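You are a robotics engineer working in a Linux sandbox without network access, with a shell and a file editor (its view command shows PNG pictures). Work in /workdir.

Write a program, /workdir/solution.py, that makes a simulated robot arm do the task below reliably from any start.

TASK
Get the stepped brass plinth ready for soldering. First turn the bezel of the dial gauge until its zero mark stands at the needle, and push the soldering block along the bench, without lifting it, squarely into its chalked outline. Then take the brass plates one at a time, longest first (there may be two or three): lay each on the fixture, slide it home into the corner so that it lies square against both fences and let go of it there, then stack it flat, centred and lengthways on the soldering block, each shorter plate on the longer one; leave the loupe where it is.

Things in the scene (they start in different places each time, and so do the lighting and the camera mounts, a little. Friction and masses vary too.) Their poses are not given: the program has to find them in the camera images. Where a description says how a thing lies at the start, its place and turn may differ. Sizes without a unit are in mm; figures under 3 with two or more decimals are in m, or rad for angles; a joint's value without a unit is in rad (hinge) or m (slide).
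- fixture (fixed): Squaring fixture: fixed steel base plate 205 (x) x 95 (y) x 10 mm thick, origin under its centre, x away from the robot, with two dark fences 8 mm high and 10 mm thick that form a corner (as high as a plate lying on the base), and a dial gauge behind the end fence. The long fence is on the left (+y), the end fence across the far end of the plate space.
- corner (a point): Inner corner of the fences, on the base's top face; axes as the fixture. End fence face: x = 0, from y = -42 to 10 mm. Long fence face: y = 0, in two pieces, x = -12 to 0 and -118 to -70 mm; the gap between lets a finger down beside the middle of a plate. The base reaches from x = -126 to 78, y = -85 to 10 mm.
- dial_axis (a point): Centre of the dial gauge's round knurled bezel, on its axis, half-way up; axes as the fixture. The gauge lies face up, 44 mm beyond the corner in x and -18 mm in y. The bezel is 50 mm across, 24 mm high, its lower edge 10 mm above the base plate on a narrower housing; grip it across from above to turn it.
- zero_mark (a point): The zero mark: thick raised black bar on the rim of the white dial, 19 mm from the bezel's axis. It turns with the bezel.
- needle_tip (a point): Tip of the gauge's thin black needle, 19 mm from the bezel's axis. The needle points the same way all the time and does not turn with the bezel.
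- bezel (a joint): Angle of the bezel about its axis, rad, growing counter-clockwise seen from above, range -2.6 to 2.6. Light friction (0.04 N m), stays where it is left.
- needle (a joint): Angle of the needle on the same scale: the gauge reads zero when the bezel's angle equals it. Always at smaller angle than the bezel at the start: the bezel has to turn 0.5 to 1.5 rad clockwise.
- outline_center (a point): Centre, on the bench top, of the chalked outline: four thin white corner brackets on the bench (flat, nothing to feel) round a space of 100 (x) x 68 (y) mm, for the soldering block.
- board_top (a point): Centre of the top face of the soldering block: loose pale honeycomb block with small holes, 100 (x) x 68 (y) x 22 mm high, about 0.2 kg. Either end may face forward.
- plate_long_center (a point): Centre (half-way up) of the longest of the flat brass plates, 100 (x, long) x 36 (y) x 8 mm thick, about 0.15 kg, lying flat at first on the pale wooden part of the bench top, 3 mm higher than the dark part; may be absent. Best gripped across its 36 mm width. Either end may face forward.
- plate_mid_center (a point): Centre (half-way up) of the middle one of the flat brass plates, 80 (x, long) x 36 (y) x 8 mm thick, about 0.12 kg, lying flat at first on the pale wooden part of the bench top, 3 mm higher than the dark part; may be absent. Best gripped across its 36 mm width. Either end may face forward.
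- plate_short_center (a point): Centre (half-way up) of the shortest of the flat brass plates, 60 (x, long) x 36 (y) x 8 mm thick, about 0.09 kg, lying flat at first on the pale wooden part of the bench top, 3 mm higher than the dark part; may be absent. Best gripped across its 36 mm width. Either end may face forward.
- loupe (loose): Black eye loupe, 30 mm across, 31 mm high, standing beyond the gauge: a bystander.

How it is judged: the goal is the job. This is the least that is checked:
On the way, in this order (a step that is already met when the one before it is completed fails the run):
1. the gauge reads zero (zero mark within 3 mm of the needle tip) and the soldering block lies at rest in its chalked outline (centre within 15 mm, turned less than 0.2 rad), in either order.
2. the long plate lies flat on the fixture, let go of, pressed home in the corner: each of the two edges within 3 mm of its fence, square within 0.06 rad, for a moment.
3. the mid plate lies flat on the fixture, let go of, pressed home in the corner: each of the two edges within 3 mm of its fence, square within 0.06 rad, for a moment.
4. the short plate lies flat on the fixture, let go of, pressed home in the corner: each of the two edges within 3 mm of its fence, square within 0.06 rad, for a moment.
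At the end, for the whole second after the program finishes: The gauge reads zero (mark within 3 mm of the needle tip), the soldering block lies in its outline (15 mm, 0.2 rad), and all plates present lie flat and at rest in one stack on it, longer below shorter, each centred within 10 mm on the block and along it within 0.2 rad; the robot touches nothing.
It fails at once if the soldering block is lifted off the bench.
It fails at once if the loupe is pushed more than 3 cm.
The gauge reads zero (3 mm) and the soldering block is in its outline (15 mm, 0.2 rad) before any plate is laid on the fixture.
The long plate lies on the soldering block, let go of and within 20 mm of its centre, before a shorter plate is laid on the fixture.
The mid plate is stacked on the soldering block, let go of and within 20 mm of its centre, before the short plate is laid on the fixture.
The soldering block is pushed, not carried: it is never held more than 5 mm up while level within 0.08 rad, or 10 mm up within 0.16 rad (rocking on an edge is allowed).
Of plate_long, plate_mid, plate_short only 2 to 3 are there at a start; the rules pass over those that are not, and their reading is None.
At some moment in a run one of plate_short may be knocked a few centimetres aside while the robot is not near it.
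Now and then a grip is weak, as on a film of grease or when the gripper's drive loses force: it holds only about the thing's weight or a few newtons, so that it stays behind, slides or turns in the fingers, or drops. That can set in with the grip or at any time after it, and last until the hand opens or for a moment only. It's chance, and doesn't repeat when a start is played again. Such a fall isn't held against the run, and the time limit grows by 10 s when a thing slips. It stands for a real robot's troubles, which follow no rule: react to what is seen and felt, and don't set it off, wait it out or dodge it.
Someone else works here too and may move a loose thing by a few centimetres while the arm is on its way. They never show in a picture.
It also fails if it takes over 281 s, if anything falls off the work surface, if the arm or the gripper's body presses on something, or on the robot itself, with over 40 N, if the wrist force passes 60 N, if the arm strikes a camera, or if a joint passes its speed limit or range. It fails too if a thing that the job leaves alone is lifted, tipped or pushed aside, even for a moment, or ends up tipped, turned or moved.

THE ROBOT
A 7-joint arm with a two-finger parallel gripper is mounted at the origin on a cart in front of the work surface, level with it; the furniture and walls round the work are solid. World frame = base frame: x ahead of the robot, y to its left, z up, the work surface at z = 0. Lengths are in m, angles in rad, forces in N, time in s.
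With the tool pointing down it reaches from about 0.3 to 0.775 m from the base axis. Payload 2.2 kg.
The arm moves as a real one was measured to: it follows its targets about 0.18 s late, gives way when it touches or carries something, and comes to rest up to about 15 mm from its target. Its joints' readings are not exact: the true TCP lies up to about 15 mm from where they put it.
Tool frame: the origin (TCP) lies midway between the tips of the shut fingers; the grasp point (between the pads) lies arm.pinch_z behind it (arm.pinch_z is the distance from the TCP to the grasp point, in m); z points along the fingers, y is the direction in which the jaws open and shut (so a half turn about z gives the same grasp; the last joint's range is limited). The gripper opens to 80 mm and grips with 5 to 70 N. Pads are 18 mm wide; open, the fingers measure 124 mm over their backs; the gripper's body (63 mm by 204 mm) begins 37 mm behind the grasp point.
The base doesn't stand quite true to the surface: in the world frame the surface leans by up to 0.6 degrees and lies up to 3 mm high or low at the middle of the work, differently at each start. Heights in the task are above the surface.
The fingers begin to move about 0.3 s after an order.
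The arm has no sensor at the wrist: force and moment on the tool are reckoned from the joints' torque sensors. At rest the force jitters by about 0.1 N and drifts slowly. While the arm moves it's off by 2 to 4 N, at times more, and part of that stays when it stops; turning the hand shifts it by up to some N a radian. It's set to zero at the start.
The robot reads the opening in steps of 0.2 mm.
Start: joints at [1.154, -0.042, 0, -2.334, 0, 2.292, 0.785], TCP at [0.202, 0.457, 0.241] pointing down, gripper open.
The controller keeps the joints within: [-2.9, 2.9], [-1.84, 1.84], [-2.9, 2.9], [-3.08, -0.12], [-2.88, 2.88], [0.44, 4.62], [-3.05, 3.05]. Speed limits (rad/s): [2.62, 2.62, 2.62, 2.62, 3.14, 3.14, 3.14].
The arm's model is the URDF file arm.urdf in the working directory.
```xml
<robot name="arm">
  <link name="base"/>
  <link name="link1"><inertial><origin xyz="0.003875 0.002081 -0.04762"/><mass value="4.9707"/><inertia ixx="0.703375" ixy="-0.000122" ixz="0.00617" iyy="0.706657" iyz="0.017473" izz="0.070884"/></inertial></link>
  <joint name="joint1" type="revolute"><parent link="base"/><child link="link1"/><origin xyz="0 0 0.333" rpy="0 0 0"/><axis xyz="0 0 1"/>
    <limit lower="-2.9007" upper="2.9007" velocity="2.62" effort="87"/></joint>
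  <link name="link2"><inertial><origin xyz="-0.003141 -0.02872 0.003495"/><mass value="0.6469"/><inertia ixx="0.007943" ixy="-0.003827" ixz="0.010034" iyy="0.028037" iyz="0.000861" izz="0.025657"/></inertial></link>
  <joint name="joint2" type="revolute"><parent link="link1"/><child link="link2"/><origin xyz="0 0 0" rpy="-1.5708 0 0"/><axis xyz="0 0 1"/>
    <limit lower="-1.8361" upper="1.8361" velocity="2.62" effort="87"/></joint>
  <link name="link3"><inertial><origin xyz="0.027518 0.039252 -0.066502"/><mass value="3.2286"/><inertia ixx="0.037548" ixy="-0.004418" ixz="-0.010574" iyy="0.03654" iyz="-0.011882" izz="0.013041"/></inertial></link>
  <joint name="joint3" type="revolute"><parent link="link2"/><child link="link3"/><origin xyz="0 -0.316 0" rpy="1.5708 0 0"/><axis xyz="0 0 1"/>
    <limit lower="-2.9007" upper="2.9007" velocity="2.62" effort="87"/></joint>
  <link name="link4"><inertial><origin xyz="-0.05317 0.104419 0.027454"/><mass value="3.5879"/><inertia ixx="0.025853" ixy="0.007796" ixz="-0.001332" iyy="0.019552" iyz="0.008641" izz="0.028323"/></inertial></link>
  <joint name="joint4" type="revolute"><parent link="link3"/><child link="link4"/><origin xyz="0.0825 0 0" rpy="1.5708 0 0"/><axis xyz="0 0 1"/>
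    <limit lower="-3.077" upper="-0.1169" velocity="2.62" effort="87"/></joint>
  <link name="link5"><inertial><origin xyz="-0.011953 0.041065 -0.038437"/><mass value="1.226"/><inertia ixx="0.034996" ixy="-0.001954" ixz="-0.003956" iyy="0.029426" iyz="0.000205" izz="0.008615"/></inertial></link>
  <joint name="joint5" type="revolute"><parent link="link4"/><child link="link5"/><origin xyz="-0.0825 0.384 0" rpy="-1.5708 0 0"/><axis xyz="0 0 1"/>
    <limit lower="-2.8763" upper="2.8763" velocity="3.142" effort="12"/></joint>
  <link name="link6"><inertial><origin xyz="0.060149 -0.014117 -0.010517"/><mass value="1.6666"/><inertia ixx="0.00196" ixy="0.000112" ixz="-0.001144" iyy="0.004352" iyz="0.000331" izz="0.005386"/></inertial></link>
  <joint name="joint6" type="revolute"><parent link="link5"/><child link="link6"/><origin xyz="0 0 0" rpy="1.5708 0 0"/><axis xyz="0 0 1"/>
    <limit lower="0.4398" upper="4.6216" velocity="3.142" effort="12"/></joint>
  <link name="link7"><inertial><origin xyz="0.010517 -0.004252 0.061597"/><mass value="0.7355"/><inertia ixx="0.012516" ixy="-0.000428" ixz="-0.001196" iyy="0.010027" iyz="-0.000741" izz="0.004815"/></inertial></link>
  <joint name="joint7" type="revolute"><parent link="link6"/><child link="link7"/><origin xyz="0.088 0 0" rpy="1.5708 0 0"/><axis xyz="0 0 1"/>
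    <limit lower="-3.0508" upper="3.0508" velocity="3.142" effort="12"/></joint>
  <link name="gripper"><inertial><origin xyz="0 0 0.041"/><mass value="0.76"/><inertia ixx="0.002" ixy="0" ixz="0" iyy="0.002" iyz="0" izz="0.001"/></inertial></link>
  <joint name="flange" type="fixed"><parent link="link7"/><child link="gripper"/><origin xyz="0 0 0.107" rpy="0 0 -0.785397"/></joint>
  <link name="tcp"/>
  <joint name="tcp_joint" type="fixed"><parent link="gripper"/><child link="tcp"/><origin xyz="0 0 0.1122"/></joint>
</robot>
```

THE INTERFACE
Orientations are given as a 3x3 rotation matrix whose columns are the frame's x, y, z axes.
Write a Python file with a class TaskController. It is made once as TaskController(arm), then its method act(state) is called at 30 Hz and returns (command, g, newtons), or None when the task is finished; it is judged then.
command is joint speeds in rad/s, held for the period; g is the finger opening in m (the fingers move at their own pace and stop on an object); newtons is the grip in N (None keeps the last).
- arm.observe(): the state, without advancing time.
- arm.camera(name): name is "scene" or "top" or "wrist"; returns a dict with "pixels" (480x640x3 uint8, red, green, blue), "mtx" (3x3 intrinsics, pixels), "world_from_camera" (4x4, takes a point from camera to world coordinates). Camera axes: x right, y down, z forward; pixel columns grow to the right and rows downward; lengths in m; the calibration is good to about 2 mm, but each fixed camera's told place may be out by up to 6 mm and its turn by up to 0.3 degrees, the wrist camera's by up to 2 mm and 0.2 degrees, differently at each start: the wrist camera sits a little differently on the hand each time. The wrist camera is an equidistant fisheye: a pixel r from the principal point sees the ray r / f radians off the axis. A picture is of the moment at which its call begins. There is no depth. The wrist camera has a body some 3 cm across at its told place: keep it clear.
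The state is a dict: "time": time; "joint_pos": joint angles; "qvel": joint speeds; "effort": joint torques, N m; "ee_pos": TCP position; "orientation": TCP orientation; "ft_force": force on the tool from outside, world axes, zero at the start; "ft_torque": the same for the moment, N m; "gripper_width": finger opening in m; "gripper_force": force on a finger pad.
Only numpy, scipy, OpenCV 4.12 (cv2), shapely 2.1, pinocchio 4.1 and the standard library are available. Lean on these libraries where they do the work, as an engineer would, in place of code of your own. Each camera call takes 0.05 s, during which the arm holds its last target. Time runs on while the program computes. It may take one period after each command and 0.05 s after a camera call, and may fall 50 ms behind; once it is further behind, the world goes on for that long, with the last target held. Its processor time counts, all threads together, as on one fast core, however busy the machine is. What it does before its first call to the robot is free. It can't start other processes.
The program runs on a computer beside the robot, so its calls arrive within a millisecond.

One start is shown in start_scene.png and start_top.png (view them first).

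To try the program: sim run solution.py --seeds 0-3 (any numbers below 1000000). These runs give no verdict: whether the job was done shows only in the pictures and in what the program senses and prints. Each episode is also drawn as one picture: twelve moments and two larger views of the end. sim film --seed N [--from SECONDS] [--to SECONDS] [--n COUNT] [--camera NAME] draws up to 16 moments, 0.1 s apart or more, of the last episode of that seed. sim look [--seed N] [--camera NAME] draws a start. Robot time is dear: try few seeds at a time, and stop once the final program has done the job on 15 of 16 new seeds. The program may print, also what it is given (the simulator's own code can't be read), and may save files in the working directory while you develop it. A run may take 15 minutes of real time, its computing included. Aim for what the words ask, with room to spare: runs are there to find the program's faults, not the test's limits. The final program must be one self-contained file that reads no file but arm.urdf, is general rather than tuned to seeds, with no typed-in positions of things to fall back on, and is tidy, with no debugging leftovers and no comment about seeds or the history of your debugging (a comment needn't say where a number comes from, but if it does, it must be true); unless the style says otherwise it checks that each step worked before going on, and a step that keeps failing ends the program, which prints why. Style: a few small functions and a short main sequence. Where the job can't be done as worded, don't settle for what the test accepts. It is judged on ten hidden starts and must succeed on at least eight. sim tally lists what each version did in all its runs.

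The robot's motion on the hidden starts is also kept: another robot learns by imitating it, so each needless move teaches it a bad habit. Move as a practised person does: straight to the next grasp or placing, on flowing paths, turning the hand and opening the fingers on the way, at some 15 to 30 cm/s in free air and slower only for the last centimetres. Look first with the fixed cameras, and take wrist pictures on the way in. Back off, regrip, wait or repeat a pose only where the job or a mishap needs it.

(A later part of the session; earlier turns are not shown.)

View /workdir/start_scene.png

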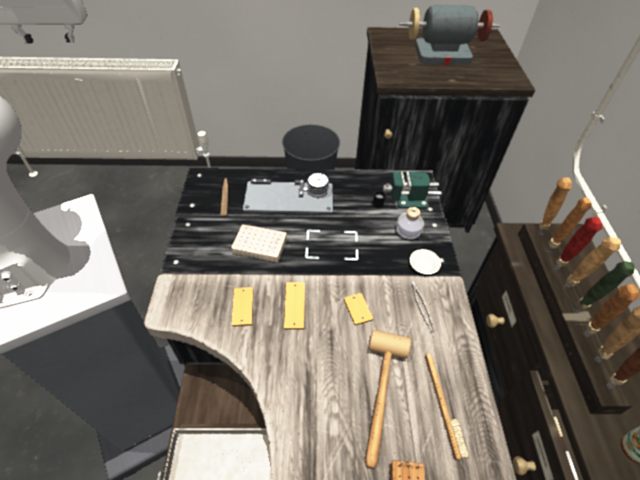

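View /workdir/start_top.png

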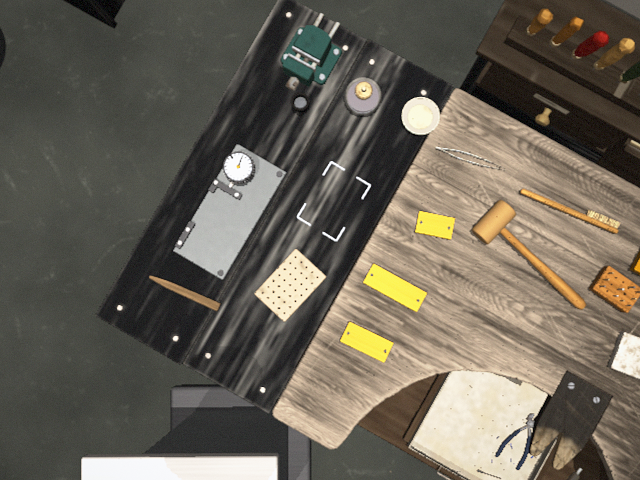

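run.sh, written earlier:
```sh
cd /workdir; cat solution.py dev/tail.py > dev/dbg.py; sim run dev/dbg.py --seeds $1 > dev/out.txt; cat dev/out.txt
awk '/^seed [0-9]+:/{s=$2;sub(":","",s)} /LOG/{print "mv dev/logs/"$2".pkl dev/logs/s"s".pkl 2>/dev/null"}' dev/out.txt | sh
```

```bash
cd /workdir; sed -n 1,470p solution.py
```

```bash
cd /workdir; sed -n 470,930p solution.py
```

```bash
cd /workdir; cat dev/lib.py dev/show.py dev/run.sh dev/ed.py dev/ends.py; ls dev dev/logs
```

```text
"""Zero the dial gauge, push the soldering block into its outline, then square and stack the plates.

A pose is an array (x, y, z, yaw). A thing's pose is the centre of its top face; the hand's is
the TCP, pointing down. Everything that takes robot time is a generator that yields commands.
"""
from dataclasses import dataclass, replace
from typing import Callable, NamedTuple

import cv2
import numpy as np
import pinocchio as pin
import shapely
from scipy.ndimage import gaussian_filter1d

cv2.setNumThreads(1)

PERIOD = 1 / 30
AHEAD, LEFT, UP, TURN = np.eye(4)
ALL_YAWS = np.linspace(-np.pi / 2, np.pi / 2, 30, endpoint=False)

PLATE_LENGTHS = {"long plate": 0.100, "mid plate": 0.080, "short plate": 0.060}
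PLATE_WIDTH, PLATE_HEIGHT = 0.036, 0.008
PLATE_WEIGHT = 15                               # newtons per metre of length
BLOCK_SIZE = (0.100, 0.068, 0.022)
FIXTURE_SIZE = (0.205, 0.095, 0.010)
CORNER = np.array([0.0236, 0.0375, 0, 0])       # of the fences, in the fixture's frame
FENCES = [(0.005, -0.016, 0.010, 0.052),        # centre (from the corner) and size
          (-0.006, 0.005, 0.012, 0.010), (-0.094, 0.005, 0.048, 0.010)]
DIAL = CORNER + [0.044, -0.018, 0.034, 0]       # centre of its face, in the fixture's frame
DIAL_RADIUS = 0.0224
ON_WOOD = 0.003 + PLATE_HEIGHT                  # the top of a plate that lies on the pale wood

TRAVEL_HEIGHT = 0.085
PAD_WIDTH = 0.018
PLATE_OPENING, NARROW_OPENING, BEZEL_OPENING = 0.050, 0.043, 0.068
BEZEL_GRIP = np.array([0, 0, -0.015, 0.75])     # the hand in the dial's frame, wound up for a clockwise turn
ATTEMPTS = 8


class Failure(Exception):
    """The job cannot go on."""


class Mishap(Exception):
    """A step went wrong and can be tried again."""


# ---------------------------------------------------------------- geometry

def compose(frame, local):
    """World poses of poses given in a frame."""
    (x, y, z, yaw), (dx, dy, dz, dyaw) = np.moveaxis(frame, -1, 0), np.moveaxis(local, -1, 0)
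    c, s = np.cos(yaw), np.sin(yaw)
    return np.stack([x + c * dx - s * dy, y + s * dx + c * dy, z + dz, yaw + dyaw], -1)


def relative(frame, pose):
    """World poses as seen from a frame."""
    return compose(-frame * TURN, pose - frame * (1 - TURN))


def wrap(angle, period=2 * np.pi):
    return (angle + period / 2) % period - period / 2


def facing(pose, yaw):
    """The same pose, with the end that is nearer to a heading taken as the front."""
    return np.r_[pose[:3], yaw + wrap(pose[3] - yaw, np.pi)]


def at_height(pose, z):
    return np.r_[pose[:2], z, pose[3]]


def near(a, b, distance, angle):
    return np.hypot(*(a - b)[:2]) < distance and abs(wrap(a[3] - b[3], np.pi)) < angle


def pose_of(frame):
    return np.r_[frame[:3, 3], np.arctan2(frame[1, 0], frame[0, 0])]


def corners(size):
    return np.array([[i * size[0] / 2, j * size[1] / 2, 0, 0] for i, j in ((1, 1), (-1, 1), (-1, -1), (1, -1))])


def footprint(poses, size):
    return shapely.polygons(compose(poses[..., None, :], corners(size))[..., :2])


def grid(centre, radius, step):
    ticks = np.arange(-round(radius / step), round(radius / step) + 1)[:, None] * step
    return centre + ticks * AHEAD + ticks[:, None] * LEFT


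# ---------------------------------------------------------------- what the things look like

def lightness(rgb):
    return 3 * np.sqrt(rgb @ np.float32([1, 1, 1]) / 765)


def yellowness(rgb):
    return 4 * (rgb[..., 1] - rgb[..., 2]) / (rgb[..., 1] + 15)


@dataclass(eq=False)
class Thing:
    name: str
    size: tuple
    edges: np.ndarray       # points whose yaw is the direction in which the shade falls
    shade: Callable = lightness
    skirt: np.ndarray = 0   # how far below each edge the side still has the shade of the top
    may_lean: bool = False
    marks: tuple = ()       # slices of the edges; where one shows and another does not, it is some other thing
    pose: np.ndarray = None
    lean: float = 0.0
    astray: bool = False    # dropped or lost from sight


def rectangle(size, count=16):
    return np.array([compose(side * np.pi / 2 * TURN, [size[side % 2] / 2, share * size[1 - side % 2], 0, 0])
                     for side in range(4) for share in np.linspace(-0.44, 0.44, count)])


def circle(radius, count=32):
    return compose(np.outer(np.arange(count) * 2 * np.pi / count, TURN), radius * AHEAD)


def fixture_edges():
    """The base where nothing stands on its rim, the dial's face and the end fence."""
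    base = rectangle(FIXTURE_SIZE)
    bare = (base[:, 1] < 0.047) | (abs(base[:, 0] + 0.017) < 0.025)
    fence = rectangle((0.010, 0.036), 8) + CORNER + [0.005, -0.022, 0.008, np.pi]
    return np.vstack([base[bare], DIAL + circle(DIAL_RADIUS), fence[:8], fence[16:24]])


def block_edges():
    """The rim, and the outer rows of holes, which tell it from the chalk lines beside it."""
    holes = [circle(0.0014, 4) + [x, y, 0, np.pi] for x in np.linspace(-0.0398, 0.0398, 7) for y in (-0.0245, 0.0245)]
    return np.vstack([rectangle(BLOCK_SIZE, 20), *holes])


def chalk_edges():
    edges = np.vstack([rectangle((0.1105, 0.0785), 22), rectangle((0.1035, 0.0715), 22) + np.pi * TURN])
    return edges[(abs(edges[:, 0]) > 0.028) & (abs(edges[:, 1]) > 0.012)]


def brass_plate(name, length):
    """The foot of an end that faces the camera is no guide, as a fence or the plate below may hide it."""
    size = (length, PLATE_WIDTH, PLATE_HEIGHT)
    pins = [circle(0.0022, 8) + [end * (length / 2 - 0.007), 0, 0.001, np.pi] for end in (-1, 1)]
    skirt = np.repeat([np.nan, 0.007, np.nan, 0.007, 0], 16)
    return Thing(name, size, np.vstack([rectangle(size, 16), *pins]), yellowness, skirt,
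                 may_lean=True, marks=(slice(64, 72), slice(72, 80)))


# ---------------------------------------------------------------- vision

class View:
    """A picture that can be read at world points. What is out of sight reads NaN."""

    def __init__(self, picture, correction, on_wrist):
        frame = correction @ picture["world_from_camera"]
        self.axes, self.eye, self.mtx, self.on_wrist = frame[:3, :3], frame[:3, 3], picture["mtx"], on_wrist
        self.pixels = picture["pixels"].astype(np.float32)

    def project(self, points):
        ray = (points[..., :3] - self.eye) @ self.axes
        off_axis = np.hypot(ray[..., 0], ray[..., 1]) + 1e-9
        scale = np.arctan2(off_axis, ray[..., 2]) / off_axis if self.on_wrist else 1 / ray[..., 2]
        return np.float32(ray[..., :2] * scale[..., None] * self.mtx[0, 0] + self.mtx[:2, 2])

    def read(self, points):
        return cv2.remap(self.pixels, self.project(points), None, cv2.INTER_LINEAR, borderValue=(np.nan,) * 3)

    def hide(self, points):
        cv2.fillConvexPoly(self.pixels, cv2.convexHull(np.int32(self.project(points).round())), (np.nan,) * 3)

    def hide_things(self, things):
        for thing in things:
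            top = compose(thing.pose, corners(np.add(thing.size, 0.003)))
            self.hide(np.vstack([top, top - thing.size[2] * UP]))


class Sighting(NamedTuple):
    pose: np.ndarray
    slope: np.ndarray
    agreement: float        # share of the edges in sight that are where they should be
    in_sight: float


def fit(view, thing, pose):
    """Pull a thing's edges onto the picture's. Only wrist views tell height and slope."""
    pixel = np.linalg.norm(pose[:3] - view.eye) / view.mtx[0, 0]
    prior, change = np.diag([0.002, 0.002, 0.01, 1e-5] + [5e-5 if thing.may_lean else 0.02] * 2), np.zeros(6)
    for reach in np.maximum([0.003, 0.003, 0.002, 0.001], 2 * pixel):
        edges = compose(pose + change[:4], thing.edges)
        lever = (edges - pose - change[:4])[:, :2]
        normal = np.c_[np.cos(edges[:, 3]), np.sin(edges[:, 3]), np.zeros(len(edges))]
        parallax = np.sum(normal * (edges[:, :3] - view.eye), 1) / (view.eye[2] - edges[:, 2])
        skirt = np.where((parallax < 0) & view.on_wrist, thing.skirt, 0)
        edges[:, 2] += lever @ change[4:] - np.nan_to_num(skirt)
        offsets = np.linspace(-reach, reach, 25)
        probes, across = edges[:, None, :3] + offsets[:, None] * normal[:, None], pixel * normal[:, None]
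        fall = thing.shade(view.read(probes - across)) - thing.shade(view.read(probes + across))
        fall[np.isnan(skirt)] = np.nan
        seen, found, shift = np.isfinite(fall).all(1), fall.max(1) > 0.15, offsets[fall.argmax(1)]
        rise = parallax[:, None] * view.on_wrist
        jacobian = np.c_[normal[:, :2], rise, lever[:, 0] * normal[:, 1] - lever[:, 1] * normal[:, 0], rise * lever]
        step = np.zeros(6)
        for _ in range(4):
            weighted = jacobian.T * found / (1 + (2 * (shift - jacobian @ step) / reach) ** 2) ** 2
            step = np.linalg.solve(weighted @ jacobian + prior, weighted @ shift - prior @ change)
        change += step
    agree = found & (abs(shift - jacobian @ step) < max(0.0008, 1.2 * pixel))
    agree &= len({found[mark].mean() > 0.3 for mark in thing.marks if seen[mark].all()}) < 2
    return Sighting(pose + change[:4], change[4:], agree.sum() / max(seen.sum(), 1), seen.mean())


def search(view, thing, centre, radius, turns):
    """The likeliest few poses of a thing round a centre, by matching the directions of its edges."""
    step, edges = max(min(radius / 20, 0.002), radius / 90), thing.edges[thing.edges[:, 2] < 0.002]
    half = int(np.hypot(*edges.T[:2]).max() / step) + 1
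    places = grid(centre, radius + half * step, step)
    down, right = np.gradient(-cv2.GaussianBlur(thing.shade(view.read(places)), (3, 3), 0))
    directions = np.nan_to_num(np.dstack([right, down]) / (np.hypot(right, down) + 0.12)[..., None])
    matches = []
    for yaw in centre[3] + np.array(turns):
        x, y, _, normal = compose(yaw * TURN, edges).T
        template = np.zeros((2 * half + 1, 2 * half + 1, 2), np.float32)
        template[tuple(np.int32(np.array([y, x]) / step + half + 0.5))] = np.c_[np.cos(normal), np.sin(normal)]
        _, score, _, (column, row) = cv2.minMaxLoc(cv2.matchTemplate(directions, template, cv2.TM_CCORR))
        matches.append((score, *places[row + half, column + half, :3], yaw))
    return list(np.array(sorted(matches, reverse=True))[:4, 1:])


def adopt(view, thing, guesses, agreement, in_sight=0.15):
    """Give a thing the best pose that fits near the guesses, if any is good enough, and return that sighting."""
    sightings = [fit(view, thing, guess) for guess in guesses]
    good = [s for s in sightings if s.agreement >= agreement and s.in_sight >= in_sight]
    best = max(good, key=lambda s: (s.agreement - 0.6) * s.in_sight ** 0.5, default=None)
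    if best:
        thing.pose, thing.lean = best.pose, np.hypot(*best.slope)
    return best


def track(view, thing, agreement=0.65):
    """Find a thing close to where it is thought to be."""
    return adopt(view, thing, [thing.pose, *search(view, thing, thing.pose, 0.02, [0])], agreement)


def rediscover(view, thing, radius):
    """Find a thing that was moved or has fallen. A plate may also lie on the fixture or on the block."""
    heights, in_sight = ((0.011, 0.024, 0.038), 0.75) if thing.name in PLATE_LENGTHS else (thing.pose[2:3], 0.3)
    guesses = [guess for z in heights for guess in search(view, thing, at_height(thing.pose, z), radius, ALL_YAWS)]
    return adopt(view, thing, guesses, 0.7, in_sight)


def gauge_reading(view, dial):
    """Angle by which the zero mark stands counter-clockwise of the needle."""
    if not track(view, dial):
        raise Mishap("lost sight of the dial")
    angles = np.linspace(-np.pi, np.pi, 720, endpoint=False)

    def darkest(inner, outer, height, width):
        spoke = np.outer(np.linspace(inner, outer, 12), AHEAD) + height * UP
        shade = lightness(view.read(compose(dial.pose + angles[:, None, None] * TURN, spoke)))
        dark = np.nan_to_num(np.clip(0.85 - shade / np.nanmedian(shade), 0, 0.15)).mean(1)
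        return angles[gaussian_filter1d(dark, width, mode="wrap").argmax()]

    return wrap(darkest(0.0175, 0.0205, 0.0015, 9) - darkest(0.006, 0.013, 0.0021, 7))


def regions(mask, places, narrowest):
    """The parts of a mask that are at least so many cells wide, as one shape on the bench."""
    kernel = cv2.getStructuringElement(cv2.MORPH_ELLIPSE, (narrowest, narrowest))
    opened = cv2.morphologyEx(np.uint8(mask), cv2.MORPH_OPEN, kernel)
    contours, _ = cv2.findContours(opened, cv2.RETR_EXTERNAL, cv2.CHAIN_APPROX_SIMPLE)
    return shapely.union_all([shapely.Polygon(places[c[:, 0, 1], c[:, 0, 0], :2]).buffer(0.001).simplify(0.002)
                              for c in contours if len(c) > 3])


def stray_brass(view, plate, clutter):
    """Rough pose, by colour alone, of a plate that lies near where it was lost."""
    places = grid(at_height(plate.pose, BLOCK_SIZE[2]), 0.15, 0.002)
    patches = shapely.get_parts(regions(yellowness(view.read(places)) > 1.4, places, 5) - clutter.buffer(0.01))
    patch = max(patches, key=shapely.area, default=shapely.Polygon())
    if patch.area < 0.0004:
        return None
    dx, dy = max(np.diff(patch.oriented_envelope.exterior.coords, axis=0), key=np.linalg.norm)
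    return facing(np.r_[patch.centroid.coords[0], ON_WOOD, np.arctan2(dy, dx)], plate.pose[3])


def survey(view, thing, centre, height, agreement, radius=0.3, turns=ALL_YAWS, needed=False):
    """Look for a thing afresh, and take it out of the picture once it is found."""
    if adopt(view, thing, search(view, thing, np.r_[centre[:2], height, 0], radius, turns), agreement):
        view.hide_things([thing])
        return True
    if needed:
        raise Failure(f"cannot see the {thing.name}")
    return False


def bystanders(view, middle):
    """What is left in the picture: (the pale wood and other bright expanses, the tools and the loupe)."""
    lens = Thing("loupe or its like", (0.03, 0.03, 0.031), circle(0.0095))
    discs = [shapely.Point(lens.pose[:2]).buffer(0.02)
             for _ in range(3) if survey(view, lens, middle, lens.size[2], 0.7, turns=[0])]
    places = grid(middle, 0.36, 0.003)
    colours = np.nan_to_num(view.read(places))
    grey = cv2.medianBlur(np.uint8(colours.mean(2)), 5)
    pale = regions(grey > cv2.threshold(grey[grey > 0], 0, 1, cv2.THRESH_OTSU)[0], places, 11)
    tint = np.ptp(colours, axis=2) / (colours.max(2) + 40)
    tools = regions(tint > 0.33, places, 3) | (regions(tint > 0.24, places, 3) - pale.buffer(0.02))
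    return pale, shapely.union_all([tools, *discs])


class Bench:
    """Everything on the bench, found in one picture from above."""

    def __init__(self, view):
        middle = np.r_[view.eye - view.axes[:, 2] * view.eye[2] / view.axes[2, 2], 0]
        self.fixture = Thing("fixture", FIXTURE_SIZE, fixture_edges())
        self.block = Thing("soldering block", BLOCK_SIZE, block_edges())
        self.outline = Thing("outline", (0.11, 0.08, 0), chalk_edges())
        for thing in (self.fixture, self.block):
            survey(view, thing, middle, thing.size[2], 0.65, needed=True)
        plates = [brass_plate(name, length) for name, length in PLATE_LENGTHS.items()]
        self.plates = [plate for plate in plates if survey(view, plate, middle, ON_WOOD, 0.86)]
        if len(self.plates) < 2:
            raise Failure("cannot see two plates")
        survey(view, self.outline, self.block.pose, 0, 0.7, radius=0.19, needed=True)
        self.dial = Thing("dial", (0.05, 0.05, 0.024), circle(DIAL_RADIUS), pose=compose(self.fixture.pose, DIAL))
        self.pale, self.clutter = bystanders(view, middle)
        self.stack = []

    @property
    def loose_plates(self):
        return [plate for plate in self.plates if plate not in self.stack]


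# ---------------------------------------------------------------- planning

def pushing_pose(face):
    """The hand in the block's frame when both fingers bear on a face (0 is the rear one)."""
    return compose(face * np.pi / 2 * TURN, [-(BLOCK_SIZE[face % 2] + PAD_WIDTH) / 2, 0, -0.009, 0])


def pushing_opening(face):
    return BLOCK_SIZE[1 - face % 2] - 0.026


def push_strain(steps, face):
    """For steady arcs of the block, pushed on a face: above 1 it would slip or pivot on the fingers."""
    turn = steps[..., 3:]
    velocity = compose(-(turn / 2 + face * np.pi / 2) * TURN, steps) / np.sinc(turn / 2 / np.pi)
    x, y = compose(face * np.pi / 2 * TURN, corners(BLOCK_SIZE)).T[:2]
    drag = np.stack([velocity[..., :1] - turn * y, velocity[..., 1:2] + turn * x])
    drag /= np.hypot(*drag) + 1e-9
    forward, sideways = drag.sum(-1)
    moment = ((x + x.max()) * drag[1] - y * drag[0]).sum(-1)
    return np.maximum(abs(sideways) / 0.5, abs(moment) / (pushing_opening(face) / 2)) / np.maximum(forward, 1e-6)


def arc(start, step):
    """Poses along the steady turn that adds up to a step."""
    share = np.linspace(0, 1, 12)[:, None]
    chord = step * (1 - TURN) * share * np.sinc(share * step[3] / 2 / np.pi) / np.sinc(step[3] / 2 / np.pi)
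    return compose(start, compose((share - 1) * step[3] / 2 * TURN, chord) * (1 - TURN) + share * step * TURN)


def push_routes(start, goal, hand_yaw):
    """Ways to the goal in up to three stable arcs, cheapest first, as lists of (face, block poses)."""
    random, routes = np.random.default_rng(0), []
    for arcs, count in ((1, 2), (2, 6000), (3, 12000)):
        ends = facing(goal, start[3] - np.pi / 2) + np.outer(np.arange(count) % 2, np.pi * TURN)
        stops = np.linspace(start + 0 * ends, ends, arcs + 1, axis=1)
        detours = random.uniform(-1, 1, (count, arcs - 1, 4)) * random.uniform(0.1, 1, (count, 1, 1))
        stops[:, 1:-1] += detours * [0.09, 0.09, 0, 1]
        steps = relative(stops[:, :-1], stops[:, 1:])
        strains = np.array([push_strain(steps, face) for face in range(4)])
        faces, strain = strains.argmin(0), strains.min(0).max(1)
        swings = np.diff(wrist_yaw(stops[:, :-1] + faces[..., None] * np.pi / 2 * TURN), prepend=hand_yaw)
        cost = (np.linalg.norm(steps * [1, 1, 0, 0.05], axis=2).sum(1) + 0.2 * (np.diff(faces) != 0).sum(1)
                + 0.03 * abs(swings).sum(1) + 0.12 * strain ** 2 + 0.03 * arcs)
        routes += [(cost[i], faces[i], stops[i], steps[i]) for i in np.flatnonzero(strain < 1)]
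    for _, faces, stops, steps in sorted(routes, key=lambda route: route[0])[:1500]:
        yield ((face, arc(stop, step)) for face, stop, step in zip(faces, stops, steps))


def wrist_yaw(poses):
    """The poses' yaw, give or take a full turn, that is nearest the middle of the last joint's range."""
    middle = np.arctan2(poses[..., 1], poses[..., 0]) + np.pi / 4
    return middle + wrap(poses[..., 3] - middle)


def within_reach(poses):
    radius, yaws = np.hypot(*poses.T[:2]), wrist_yaw(np.vstack([poses - 0.25 * TURN, poses + 0.25 * TURN]))
    return 0.31 < radius.min() and radius.max() < 0.75 and np.ptp(yaws) < 4


def plan_push(bench, goal, hand_yaw):
    """The first push of the best route that is clear of everything: (face, block poses)."""
    start = bench.block.pose
    standing = shapely.union_all([bench.clutter, shapely.Point(bench.dial.pose[:2]).buffer(0.03),
                                  *(footprint(plate.pose, plate.size) for plate in bench.loose_plates)])
    ends = shapely.union_all(footprint(np.array([start, goal]), BLOCK_SIZE))
    solid = shapely.union_all([standing, bench.pale, footprint(bench.fixture.pose, FIXTURE_SIZE)]) - ends.buffer(0.002)
    solid = solid.buffer(min(0.005, solid.distance(ends) - 0.003))
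    shapely.prepare([solid, standing])
    for route in push_routes(start, goal, hand_yaw):
        pushes = []
        for face, path in route:
            hands = compose(path, pushing_pose(face))
            fingers = footprint(compose(hands, -0.006 * AHEAD), (PAD_WIDTH + 0.012, pushing_opening(face) + 0.04))
            collides = solid.intersects(footprint(path, BLOCK_SIZE)).any() or standing.intersects(fingers).any()
            if collides or not within_reach(hands):
                break
            pushes.append((face, np.vstack([pushes.pop()[1], path[1:]]) if pushes and pushes[-1][0] == face else path))
        else:
            return pushes[0]
    raise Failure("there is no clear way to push the block into its outline")


def finger_room(poses, opening):
    return footprint(poses, (PAD_WIDTH + 0.004, opening + 0.028))


def nearest(places, pose, complaint):
    if not len(places):
        raise Failure(complaint)
    return places[np.hypot(*(places - pose).T[:2]).argmin()]


def surroundings(bench, plate):
    """Everything that stands too high for a finger to get down beside a plate."""
    corner = compose(bench.fixture.pose, CORNER)
    things = (bench.fixture, bench.dial, bench.block, *bench.plates)
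    boxes = [(thing.pose, thing.size) for thing in things if thing is not plate]
    boxes += [(compose(corner, [x, y, 0.008, 0]), size) for x, y, *size in FENCES]
    shapes = [footprint(pose, size) for pose, size in boxes if pose[2] > plate.pose[2] - 0.004]
    beside = [shape for shape in shapes if not shapely.contains_xy(shape, *plate.pose[:2])]
    return shapely.union_all([bench.clutter, *beside])


def open_place(plate, obstacles):
    """The nearest place to which a plate can be slid so that the fingers fit round it."""
    places = grid(plate.pose, 0.09, 0.006).reshape(-1, 4)
    gaps = obstacles.distance([finger_room(places, PLATE_OPENING), footprint(places, plate.size)])
    places = places[gaps.min(0) > 0.008]
    here = footprint(plate.pose, plate.size)
    swept = shapely.convex_hull(shapely.union(here, footprint(places, plate.size)))
    blocked = (obstacles - here.buffer(0.003)).intersects(swept)
    return nearest(places[~blocked], plate.pose, f"the {plate.name} is boxed in")


def block_goal(bench):
    """Where the block belongs: the middle of the outline, or as near as the fixture's edge lets it come."""
    places = grid(bench.outline.pose + BLOCK_SIZE[2] * UP, 0.007, 0.001).reshape(-1, 4)
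    places = places[footprint(bench.fixture.pose, FIXTURE_SIZE).distance(footprint(places, BLOCK_SIZE)) > 0.002]
    return nearest(places, bench.outline.pose, "the fixture stands on the outline, so the block cannot go into it")


def free_place(bench, plate, lane):
    """The nearest place on the pale wood where a plate is out of the way and can be gripped again."""
    others = [footprint(other.pose, other.size) for other in bench.plates if other is not plate]
    taken = shapely.union_all([lane, bench.clutter, *others])
    places = grid(at_height(plate.pose, ON_WOOD), 0.3, 0.012).reshape(-1, 4)
    places = places[abs(np.hypot(*places.T[:2]) - 0.54) < 0.16]
    shapes = footprint(places, plate.size)
```

```text
    shapes = footprint(places, plate.size)
    places = places[bench.pale.buffer(-0.012).contains(shapes) & (taken.distance(shapes) > 0.032)]
    return nearest(places, plate.pose, f"there is no room to put the {plate.name} aside")


# ---------------------------------------------------------------- motion

def ease(share):
    share = np.clip(share, 0, 1)
    return share ** 3 * (10 - 15 * share + 6 * share ** 2)


def duration(delta):
    return 0.5 + max(np.linalg.norm(delta[:3]) / 0.24, abs(delta[3]) / 1.2)


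class Servo:
    """Leads the TCP along a sum of smooth strokes, making up for the arm's lag and friction."""

    LAG = 0.1
    STIFFNESS = np.diag([40, 30, 50, 25, 35, 25, 10]), np.diag([400] * 3 + [15] * 3)    # at the joints, at the flange
    DAMPING = np.diag([4, 6, 5, 5, 3, 2, 1]), np.diag([37] * 3 + [2] * 3)
    FRICTION = np.array([0.6, 1.0, 0.6, 0.85, 0.6, 0.45, 0.42])

    def __init__(self, arm):
        self.arm, self.model = arm, pin.buildModelFromUrdf("arm.urdf")
        self.model.armature = np.full(7, 0.07)
        self.data, self.state = self.model.createData(), arm.observe()
        self.misreading = np.zeros(7)       # true joint angles minus their readings
        self.allowance = np.zeros(7)        # the part of it that the targets have taken up so far
        self.trim = np.zeros(7)
        self.force = np.zeros(3)            # to be exerted at the TCP
        self.target = self.state["joint_pos"].copy()
        self.past = [(self.time - k * PERIOD, self.target, np.zeros(7)) for k in range(5, 0, -1)]
        self.goal, self.strokes = pose_of(self.frame(self.target)), []

    @property
    def time(self):
        return self.state["time"]

    @property
    def pose(self):
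        pose = pose_of(self.frame(self.state["joint_pos"] + self.misreading))
        return np.r_[pose[:3], wrist_yaw(pose)]

    def reference(self, time):
        return self.goal - sum(delta * (1 - ease((time - start) / span)) for delta, start, span in self.strokes)

    def frame(self, joints):
        pin.framesForwardKinematics(self.model, self.data, joints)
        return self.data.oMf[self.model.getFrameId("tcp")].homogeneous

    def jacobian(self, joints, frame="tcp"):
        return pin.computeFrameJacobian(self.model, self.data, joints, self.model.getFrameId(frame),
                                        pin.LOCAL_WORLD_ALIGNED)

    def solve(self, pose, joints):
        """Inverse kinematics, with the elbow kept upright."""
        axes = pin.rpy.rpyToMatrix(np.pi, 0, pose[3])
        for _ in range(3):
            now = self.frame(joints)
            error = np.r_[pose[:3] - now[:3, 3], pin.log3(axes @ now[:3, :3].T), -joints[2]]
            joints = joints + np.linalg.solve(np.vstack([self.jacobian(joints), np.eye(7)[2]]), error)
        return joints

    def speeds(self):
        """Joint speeds for this period, towards the target that makes the springy arm follow the reference."""
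        lost = max(self.time - self.past[-1][0] - 0.1, 0)       # strokes wait out a long computation
        self.strokes = [(delta, start + lost, span) for delta, start, span in self.strokes
                        if start + lost + span > self.time]
        before, joints, after = (self.solve(self.reference(self.time + k * PERIOD), self.past[-1][1])
                                 for k in (-1, 0, 1))
        rate, acceleration = (after - before) / (2 * PERIOD), (after - 2 * joints + before) / PERIOD ** 2
        self.past = self.past[1:] + [(self.time, joints, rate)]
        self.allowance += 0.1 * (self.misreading - self.allowance)
        times, *history = map(np.array, zip(*self.past))
        due, due_rate = ([np.interp(self.time - self.LAG, times, joint) for joint in values.T] for values in history)
        error, rate_error = due - self.allowance - self.state["joint_pos"], due_rate - self.state["qvel"]
        jacobian = self.jacobian(joints, "gripper")
        stiffness, damping = (own + jacobian.T @ flange @ jacobian for own, flange in (self.STIFFNESS, self.DAMPING))
        self.trim = np.clip(self.trim + 2.5 * PERIOD * stiffness @ np.clip(error, -0.005, 0.005), -2.5, 2.5)
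        torque = (pin.crba(self.model, self.data, joints) @ acceleration + damping @ (rate + 0.8 * rate_error)
                  + 0.8 * stiffness @ error + self.FRICTION * np.tanh(rate / 0.01 + error / 0.002) + self.trim
                  + self.jacobian(joints)[:3].T @ self.force)
        wanted = np.clip(joints - self.allowance + np.linalg.solve(stiffness, torque),
                         self.model.lowerPositionLimit + 0.02, self.model.upperPositionLimit - 0.02)
        limit = 0.85 * self.model.velocityLimit
        speeds = np.clip((wanted - self.target) / PERIOD, -limit, limit)
        self.target = self.target + speeds * PERIOD
        return speeds

    def stroke(self, delta, span=None, delay=0.0):
        """Add a smooth displacement to whatever motion is under way."""
        self.strokes.append((delta, self.time + delay, span or duration(delta)))
        self.goal = self.goal + delta

    def brake(self):
        """Give up the strokes under way and run out smoothly."""
        here = self.reference(self.time)
        run_out = (self.reference(self.time + PERIOD) - here) / PERIOD * 0.16
        self.goal, self.strokes = here + run_out, [(2 * run_out, self.time - 0.3, 0.6)]

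    def calibrate_joints(self, sighting, true_pose):
        """Blame the joints' readings for how far a sighting of a level thing is off."""
        turn = np.r_[-sighting.slope[1], sighting.slope[0], true_pose[3] - sighting.pose[3]]
        shift = (true_pose - sighting.pose)[:3] + np.cross(turn, (self.pose - sighting.pose)[:3])
        self.misreading += np.linalg.pinv(self.jacobian(self.state["joint_pos"])) @ np.r_[shift, turn]


class Hand(Servo):
    """The arm's skills: moving, feeling, gripping and looking."""

    opening, grip = 0.08, 40
    held, hold = None, np.zeros(4)      # the plate in the fingers and its pose in the hand's frame
    mount_error = 0j                    # of the wrist camera, ahead + 1j * left
    usual_lift = 0.0                    # running mean of the upward force on the hand

    def tick(self):
        yield self.speeds(), self.opening, self.grip
        self.usual_lift += 0.04 * (self.state["ft_force"][2] - self.usual_lift)
        if self.held and self.state["gripper_width"] < PLATE_WIDTH - 0.004:
            lost, self.held = self.held, None
            lost.pose[2], lost.astray = min(lost.pose[2], ON_WOOD), True
            raise Mishap(f"the {lost.name} slipped out of the fingers")
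        if self.held:
            self.held.pose = compose(self.pose, self.hold)

    def wait(self, seconds, until=lambda: False):
        end = self.time + seconds
        while self.time < end and not until():
            yield from self.tick()

    def finish(self, early=0.0):
        """Run until the strokes under way have this long left."""
        while any(start + span - early > self.time for _, start, span in self.strokes):
            yield from self.tick()

    def travel(self, place, height, opening=None):
        """Rise and cross to above a place in one sweep, setting the fingers on the way, until nearly there."""
        rise = (height - self.goal[2]) * UP
        across = (np.r_[place[:3], wrist_yaw(place)] - self.goal) * (1 - UP)
        self.stroke(across, delay=0.4 * duration(rise) if rise[2] > 0.02 else 0)
        self.stroke(rise, duration(rise if rise[2] > 0 else across + rise))
        yield from self.wait(0.25)
        self.opening = opening or self.opening
        yield from self.finish(early=0.18)

    def follow(self, way, speed):
        """Move through a row of poses without stopping."""
        lengths = np.r_[0, np.linalg.norm(np.diff(way, axis=0) * [1, 1, 1, 0.05], axis=1).cumsum()]
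        marks = lengths[-1] * ease(np.linspace(0, 1, int((0.7 + lengths[-1] / speed) / PERIOD)))
        for step in np.diff([np.interp(marks, lengths, axis) for axis in way.T]).T:
            self.stroke(step, 0.3)
            yield from self.tick()
        yield from self.finish(early=0.1)

    def press(self, force):
        """Lean on something with a force that builds up and is then let off."""
        for share in np.r_[np.linspace(0, 1, 9), np.ones(8)]:
            self.force[:2] = share * force[:2]
            yield from self.tick()
        self.force[:] = 0

    def relax(self):
        """Stop straining against whatever the hand touches."""
        self.trim[:] = 0
        self.stroke((self.pose - self.goal) * (1 - TURN), 0.3)

    def touch_down(self, lift=0.0):
        """Let a descent run out slowly until the fingers, or what they hold, meet something."""
        yield from self.finish(early=0.12)
        lowest = self.goal[2] - 0.04
        while self.state["ft_force"][2] - self.usual_lift < 2.5:
            if self.goal[2] < lowest:
                raise Mishap("the hand felt nothing under it")
            self.stroke(-0.014 * PERIOD * UP, 3 * PERIOD)
            yield from self.tick()
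        self.stroke((self.pose[2] + lift - self.goal[2]) * UP, 0.3)

    def close(self, width, newtons):
        self.opening, self.grip = 0.0, newtons
        yield from self.wait(0.4)
        yield from self.wait(0.8, lambda: self.state["gripper_force"] > 0.7 * newtons)
        if abs(self.state["gripper_width"] - width) > 0.004:
            raise Mishap("the fingers did not close on what they should")
        if self.state["gripper_force"] < 0.5 * newtons:
            raise Mishap("the grip is weak")

    def release(self, opening):
        self.held, self.hold, self.force, self.opening = None, np.zeros(4), np.zeros(3), opening
        yield from self.wait(1.5, lambda: self.state["gripper_width"] > opening - 0.003)

    def calibrate_camera(self, drift, old_yaw):
        """Blame the wrist camera's mount for how far a fixed thing seemed to drift while the hand turned."""
        before, after = np.exp(1j * old_yaw), np.exp(1j * self.pose[3])
        if abs(after - before) > 0.4 and not self.mount_error:
            self.mount_error = complex(*drift[:2]) / (after - before)
            shift = self.mount_error * before       # this much was wrongly blamed on the joints
            self.misreading += np.linalg.pinv(self.jacobian(self.state["joint_pos"]))[:, :2] @ [shift.real, shift.imag]

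    def look(self, camera="wrist"):
        state, picture = self.arm.observe(), self.arm.camera(camera)
        if camera != "wrist":
            return View(picture, np.eye(4), False)
        frame = self.frame(state["joint_pos"] + self.misreading)
        view = View(picture, frame @ np.linalg.inv(self.frame(state["joint_pos"])), True)
        view.eye -= frame[:3, :2] @ [self.mount_error.real, -self.mount_error.imag]
        view.pixels[425:] = np.nan      # the gripper's body
        finger = np.array([[x, state["gripper_width"] / 2 + y, z, 0] for x in (-0.012, 0.012)
                           for y, z in ((-0.002, 0), (0.014, 0), (0.03, 0.045), (-0.002, 0.045))])
        for side in (1, -1):
            view.hide(compose(pose_of(frame), finger * [1, side, 1, 1]))
        return view


# ---------------------------------------------------------------- the job

def persist(hand, step, *arguments):
    """Run a step, beginning it again after a mishap."""
    for _ in range(ATTEMPTS):
        try:
            return (yield from step(hand, *arguments))
        except Mishap as mishap:
            reason = str(mishap)
            print(f"{hand.time:.1f} s: {reason}")
            hand.brake()
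            if not hand.held and not hand.opening:
                yield from hand.release(max(PLATE_OPENING, hand.state["gripper_width"] + 0.014))
    raise Failure(f"gave up after {ATTEMPTS} attempts: {reason}")


def glance(hand, *things):
    """Before setting out, see from above whether things have moved. The arm may hide them."""
    view = hand.look("top")
    for thing in things:
        adopt(view, thing, search(view, thing, thing.pose, 0.06, np.linspace(-0.5, 0.5, 11)), 0.9)


def sight(hand, bench, thing):
    """Update a thing's pose, and how the plate in the fingers is held, from a wrist picture."""
    view = hand.look()
    if hand.held and track(view, hand.held, 0.92):
        hand.hold = relative(hand.pose, hand.held.pose) * (AHEAD + UP)
    for level, plate in enumerate(bench.stack, 1):
        plate.pose = bench.block.pose + level * PLATE_HEIGHT * UP
    view.hide_things(set(bench.loose_plates if thing in bench.plates else bench.plates) - {thing})
    if not track(view, thing):
        thing.astray = not rediscover(view, thing, 0.1)
        raise Mishap(f"lost sight of the {thing.name}" if thing.astray else f"the {thing.name} is not where it was")


def descend_on(hand, bench, thing, offset, opening=None):
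    """Bring the hand, or the plate in it, down to a pose in a thing's frame, looking twice on the way."""
    def target():
        pose = compose(thing.pose, offset - hand.hold)
        return np.r_[pose[:3], wrist_yaw(pose)]

    yield from hand.travel(target(), max(TRAVEL_HEIGHT, target()[2] + 0.04), opening)
    for leeway in (0.02, 0.006):
        sight(hand, bench, thing)
        if not near(target(), hand.goal, leeway, 10 * leeway):
            raise Mishap(f"the {thing.name} is not where it was")
        hand.stroke((target() - hand.goal) * (1 - UP), 0.45)
        hand.stroke((target() - hand.goal) * UP)
        yield from hand.finish(early=0.45)
    yield from hand.finish(early=0.12)


def align_cameras(hand, bench):
    """Fly in over the fixture and make the wrist camera agree with the top camera about it."""
    surveyed, fixture = bench.fixture.pose, replace(bench.fixture, may_lean=True)
    yield from hand.travel(compose(surveyed, [0.01, 0.01, 0, BEZEL_GRIP[3]]), 0.14, BEZEL_OPENING)
    view = hand.look()
    guesses = [search(view, fixture, surveyed + z * UP, 0.04, [0])[0] for z in (-0.012, 0, 0.012)]
    if not adopt(view, fixture, guesses, 0.62):
        raise Mishap("the wrist camera does not see the fixture")
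    hand.calibrate_joints(fit(view, fixture, fixture.pose), surveyed)


def zero_gauge(hand, bench):
    """Grip the bezel and turn its mark onto the needle."""
    dial = bench.dial
    if hand.goal[2] > dial.pose[2]:
        hand.stroke(compose(dial.pose, BEZEL_GRIP + 0.045 * UP) - hand.goal)
        yield from hand.finish(early=0.3)
    reading = gauge_reading(hand.look(), dial)
    hand.stroke(compose(dial.pose, BEZEL_GRIP) - hand.goal)
    yield from hand.finish(early=0.2)
    yield from hand.close(dial.size[0], 20)
    for _ in range(2):
        axis, yaw = dial.pose, hand.pose[3]
        hand.stroke(-reading * TURN)
        yield from hand.finish()
        reading = gauge_reading(hand.look(), dial)
        hand.calibrate_camera(dial.pose - axis, yaw)
        if not 0.05 < abs(reading) < 0.3:
            break
    hand.relax()
    yield from hand.release(BEZEL_OPENING)
    if abs(gauge_reading(hand.look(), dial)) > 0.08:
        raise Mishap("the gauge does not read zero")


def push(hand, bench, goal):
    """Push the block once, with both fingertips on one face so that it follows the hand's turning."""
    block = bench.block
    face, path = plan_push(bench, goal, hand.goal[3])
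    yield from descend_on(hand, bench, block, compose(pushing_pose(face), -0.008 * AHEAD), pushing_opening(face))
    path += np.linspace(block.pose - path[0], (block.pose - path[0]) * UP, len(path))
    way = np.vstack([hand.goal, compose(path, pushing_pose(face))])
    way[:, 3] = np.unwrap(way[:, 3])
    yield from hand.follow(way, 0.09)
    hand.stroke(compose(hand.goal, -0.008 * AHEAD) - hand.goal, 0.35)
    yield from hand.wait(hand.LAG)
    block.pose = path[-1]
    sight(hand, bench, block)


def seat_block(hand, bench, goal, distance, angle):
    """Push the block until it lies within a distance and an angle of its goal."""
    for _ in range(ATTEMPTS):
        if near(bench.block.pose, goal, distance, angle):
            return
        glance(hand, bench.block, *bench.loose_plates)
        yield from clear_lane(hand, bench, goal)
        yield from push(hand, bench, goal)
    raise Failure("the block will not go into its outline")


def drag(hand, plate, obstacles, height):
    """Draw a plate into the open with the fingertips, feeling for its top from a height."""
    place = open_place(plate, obstacles)
    yield from hand.travel(plate.pose, TRAVEL_HEIGHT, 0.002)
    hand.stroke((height - hand.goal[2]) * UP)
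    yield from hand.touch_down()
    hand.force[2] = -7
    hand.stroke(place - plate.pose - 0.004 * UP, 1.2, delay=0.15)
    yield from hand.finish()
    hand.force[2], plate.pose = 0, place


def recover(hand, bench, plate):
    """Find a plate that has gone astray, and draw it down flat if it leans too steeply to be made out."""
    yield from hand.travel(plate.pose, 0.11)
    view, expected = hand.look(), plate.pose
    view.hide_things(other for other in bench.loose_plates if other is not plate)
    if track(view, plate, 0.8) or rediscover(view, plate, 0.12) or rediscover(hand.look("top"), plate, 0.25):
        plate.astray = False
        return
    view.hide_things(bench.stack)
    patch = stray_brass(view, plate, bench.clutter)
    if patch is None:
        raise Failure(f"cannot find the {plate.name}")
    plate.pose = patch
    if near(patch, expected, 0.02, 0.5):
        above_stack = BLOCK_SIZE[2] + PLATE_HEIGHT * (len(bench.stack) + 1.5)
        yield from drag(hand, plate, surroundings(bench, plate), above_stack)
    raise Mishap(f"the {plate.name} did not land flat")


def pick(hand, bench, plate):
    """Grip a plate across its middle, going to it first unless it lies between the fingers."""
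    if hand.held is plate:
        return
    if plate.astray:
        yield from recover(hand, bench, plate)
    if not near(hand.pose, plate.pose, 0.007, 0.15) or hand.pose[2] > plate.pose[2] - 0.002:
        glance(hand, plate)
        plate.pose = facing(plate.pose, (hand.goal[3] + bench.fixture.pose[3]) / 2)
        obstacles = surroundings(bench, plate)
        if plate.lean < 0.12 and obstacles.intersects(finger_room(plate.pose, NARROW_OPENING)):
            yield from drag(hand, plate, obstacles, plate.pose[2] + 0.008)
        tight = obstacles.intersects(finger_room(plate.pose, PLATE_OPENING))
        yield from descend_on(hand, bench, plate, -0.003 * UP, NARROW_OPENING if tight else PLATE_OPENING)
        yield from hand.touch_down(lift=0.002)
    yield from hand.close(PLATE_WIDTH, 40)
    hand.held, hand.hold = plate, relative(hand.pose, plate.pose) * (AHEAD + UP)
    hand.force[2] = PLATE_WEIGHT * plate.size[0]


def lay(hand, bench, support, spot):
    """Carry the held plate to a pose in another thing's frame and lower it until it rests there."""
    yield from descend_on(hand, bench, support, spot + (0.003 + hand.held.lean * hand.held.size[0] / 2) * UP)
    yield from hand.touch_down(lift=0.0005)


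def put_aside(hand, bench, plate, lane):
    yield from pick(hand, bench, plate)
    place = compose(free_place(bench, plate, lane), 0.008 * UP - hand.hold)
    yield from hand.travel(place, 0.06)
    hand.stroke((place - hand.goal) * UP)
    yield from hand.touch_down()
    yield from hand.release(PLATE_OPENING)
    sight(hand, bench, plate)


def clear_lane(hand, bench, goal):
    """Move any plate that lies in the block's way, or that the block would box in."""
    seat = footprint(goal, BLOCK_SIZE)
    lane = (seat | footprint(bench.block.pose, BLOCK_SIZE)).convex_hull
    for plate in bench.loose_plates:
        in_the_way = lane.distance(footprint(plate.pose, plate.size)) < 0.003
        if in_the_way or seat.intersects(finger_room(plate.pose, PLATE_OPENING)):
            yield from persist(hand, put_aside, bench, plate, lane)


def square_plate(hand, bench, plate):
    """Lay a plate on the fixture, slide it home against both fences and let go of it."""
    fixture, inward = bench.fixture, AHEAD + LEFT
    home = CORNER + [-plate.size[0] / 2, -PLATE_WIDTH / 2, PLATE_HEIGHT, 0]
    yield from pick(hand, bench, plate)
    if np.any(abs(relative(fixture.pose, plate.pose) - home) > [0.01, 0.01, 0.003, 0.15]):
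        yield from lay(hand, bench, fixture, home - 0.006 * inward)
    hand.stroke((compose(fixture.pose, home - hand.hold + 0.002 * inward) - hand.goal) * (1 - UP), 0.7)
    yield from hand.finish(early=0.2)
    yield from hand.press(compose(fixture.pose * TURN, 6 * inward))
    hand.relax()
    yield from hand.release(PLATE_OPENING)
    yield from hand.wait(0.2)
    sight(hand, bench, plate)
    if np.any(abs(relative(fixture.pose, plate.pose) - home) > [0.0025, 0.002, 0.004, 0.03]):
        raise Mishap(f"the {plate.name} does not lie home in the corner")


def stack_plate(hand, bench, plate):
    """Lay a plate centred and lengthways on top of the block's stack."""
    block, spot = bench.block, PLATE_HEIGHT * (len(bench.stack) + 1) * UP
    block.pose = facing(block.pose, bench.fixture.pose[3])
    yield from pick(hand, bench, plate)
    hand.stroke(compose(hand.goal, -0.002 * (AHEAD + LEFT)) - hand.goal, 0.3)      # clear of the fences
    yield from lay(hand, bench, block, spot)
    yield from hand.release(PLATE_OPENING)
    # On the stack its sides run into those of the plate below, so only the top face is a guide.
    top = replace(plate, skirt=np.where(plate.skirt == 0, 0, np.nan), may_lean=False)
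    if not track(hand.look(), top) or np.any(abs(relative(block.pose, top.pose) - spot) > [0.005, 0.005, 0.007, 0.08]):
        sight(hand, bench, plate)
        raise Mishap(f"the {plate.name} does not lie centred on the block")
    bench.stack.append(plate)


def job(hand):
    bench = Bench(hand.look("top"))
    goal = block_goal(bench)
    yield from persist(hand, align_cameras, bench)
    yield from persist(hand, zero_gauge, bench)
    yield from persist(hand, seat_block, bench, goal, 0.006, 0.08)
    for plate in bench.plates:
        yield from persist(hand, square_plate, bench, plate)
        yield from persist(hand, stack_plate, bench, plate)
        yield from persist(hand, seat_block, bench, goal, 0.014, 0.15)      # in case it has been moved
    hand.stroke(0.06 * UP)
    yield from hand.finish()


class TaskController:
    def __init__(self, arm):
        self.hand = Hand(arm)
        self.commands = job(self.hand)

    def act(self, state):
        self.hand.state = state
```

```text
import sys,pickle;sys.path.insert(0,'/workdir')
from solution import *
np.set_printoptions(precision=1,suppress=True,linewidth=200,floatmode='fixed')
def load(s): return pickle.load(open(f'/workdir/dev/logs/s{s}.pkl','rb'))
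def view(L,i):
    n,p,st,dq=L['pics'][i]
    class A:
        observe=staticmethod(lambda:st);camera=staticmethod(lambda n:p)
    h=Hand(A);h.misreading,h.mount_error=dq if len(dq)==2 else (dq,0j);return h.look(n)
import sys,pickle;sys.path.insert(0,'/workdir')
from solution import *
np.set_printoptions(precision=1,suppress=True,linewidth=200,floatmode='fixed')
mode=sys.argv[2] if len(sys.argv)>2 else 'ev'
for seed in sys.argv[1].split(','):
  L=pickle.load(open(f'/workdir/dev/logs/s{seed}.pkl','rb'))
  if mode in('ev','res'):
    print('== seed',seed)
    for e in L['ev']:
        if len(sys.argv)>3 and not float(sys.argv[3])<=e[0]<=float(sys.argv[4]):continue
        if e[1]=='see':
            _,_,i,c,n,ok,s,b,k=e
            if mode=='ev' or (b is not None and c=='W' and s[3]>.26 and (not ok or s[2]<.8)):print('%.2f   #%d %s %-15s %s'%(e[0],i,c,n,'ok ' if ok else 'NO '),s[0]*1e3,'d',None if b is None else (s[0]-b)*1e3,'slope',s[1]*1e3,'%.2f %.2f n%d'%(s[2],s[3],k))
        elif mode=='ev' or e[1] not in('>>','plan','RES mount'): print('%.2f'%e[0],*e[1:])
  if mode=='t':
    for t in L['ticks'][::int(sys.argv[5]) if len(sys.argv)>5 else 2]:
        if float(sys.argv[3])<=t[0]<=float(sys.argv[4]): print('%.2f'%t[0],t[1]*1e3,'err',relative(t[2],t[1])*1e3,'F',relative(t[1]*TURN,np.r_[t[3],0])[:3],'w %.1f f %.1f o %.0f'%(t[4]*1e3,t[5],t[6]*1e3))
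  if mode=='p':
    m=pin.buildModelFromUrdf('/workdir/arm.urdf');d=m.createData()
    def fk(q): pin.framesForwardKinematics(m,d,q);return d.oMf[m.getFrameId('tcp')].homogeneous.copy()
    E={'dial':circle(DIAL_RADIUS),'fixture':fixture_edges(),'soldering block':block_edges(),'outline':chalk_edges(),**{n:brass_plate(n,l).edges for n,l in PLATE_LENGTHS.items()}}
    ims=[]
    for i in map(int,sys.argv[3:]):
        n,p,st,dq=L['pics'][i];q=st['joint_pos'];v=__import__('lib').view(L,i);im=p['pixels'][...,::-1].copy()
        for e in L['ev']:
            if e[1]=='see' and e[2]==i and e[4] in E:
                for u in v.project(compose(e[6][0],E[e[4]])):cv2.circle(im,tuple(np.int32(u.round())),1,(0,255,0) if e[5] else (0,0,255),-1)
        ims.append(cv2.putText(im,'#%d %.1fs'%(i,st['time']),(5,25),0,.8,(0,255,255),2))
    while len(ims)%3:ims.append(0*im)
    cv2.imwrite('/workdir/m.png',np.vstack([np.hstack(ims[k:k+3]) for k in range(0,len(ims),3)]))
cd /workdir; cat solution.py dev/tail.py $2 > dev/dbg.py; sim run dev/dbg.py --seeds $1 > dev/out.txt; cat dev/out.txt
awk '/^seed [0-9]+:/{s=$2;sub(":","",s)} /LOG/{print "mv dev/logs/"$2".pkl dev/logs/s"s".pkl 2>/dev/null"}' dev/out.txt | sh
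def sub(*pairs,f='/workdir/solution.py'):
    s=open(f).read()
    for a,b in zip(pairs[::2],pairs[1::2]):
        assert s.count(a)==1,(s.count(a),a)
        s=s.replace(a,b)
    open(f,'w').write(s)
def between(a,b,new,f='/workdir/solution.py'):
    s=open(f).read();assert s.count(a)==1,a;i=s.index(a);j=s.index(b,i+1)
    open(f,'w').write(s[:i]+new+s[j:])
import sys,glob,cv2,numpy as np,os
I=[]
for s in sys.argv[1:]:
    f=max(glob.glob(f'/workdir/pics/film_*_{s}.png'),key=os.path.getmtime);a=cv2.imread(f)[675:]
    I.append(cv2.putText(np.hstack([a[60:400,0:420],a[60:400,720:960]]),s,(5,30),0,1,(0,255,0),2))
while len(I)%3:I.append(0*I[0])
cv2.imwrite('/workdir/m2.png',np.vstack([np.hstack(I[k:k+3]) for k in range(0,len(I),3)]))
dev:
F.pkl
a_vision.py
bev.py
c_motion.py
cam0.pkl
dbg.py
ed.py
ends.py
ident.py
inject.py
lib.py
logs
out.txt
p1.pkl
probe0.py
probe1.py
replay.py
run.sh
show.py
tail.py
tc.py
tm.py
top
truth.py
ts.py
tv.py
tw.py

dev/logs:
854ae4f5.pkl
s1.pkl
s12.pkl
s20.pkl
s21.pkl
s25.pkl
s4.pkl
s40.pkl
s5.pkl
s52.pkl
s70.pkl
s8.pkl
```

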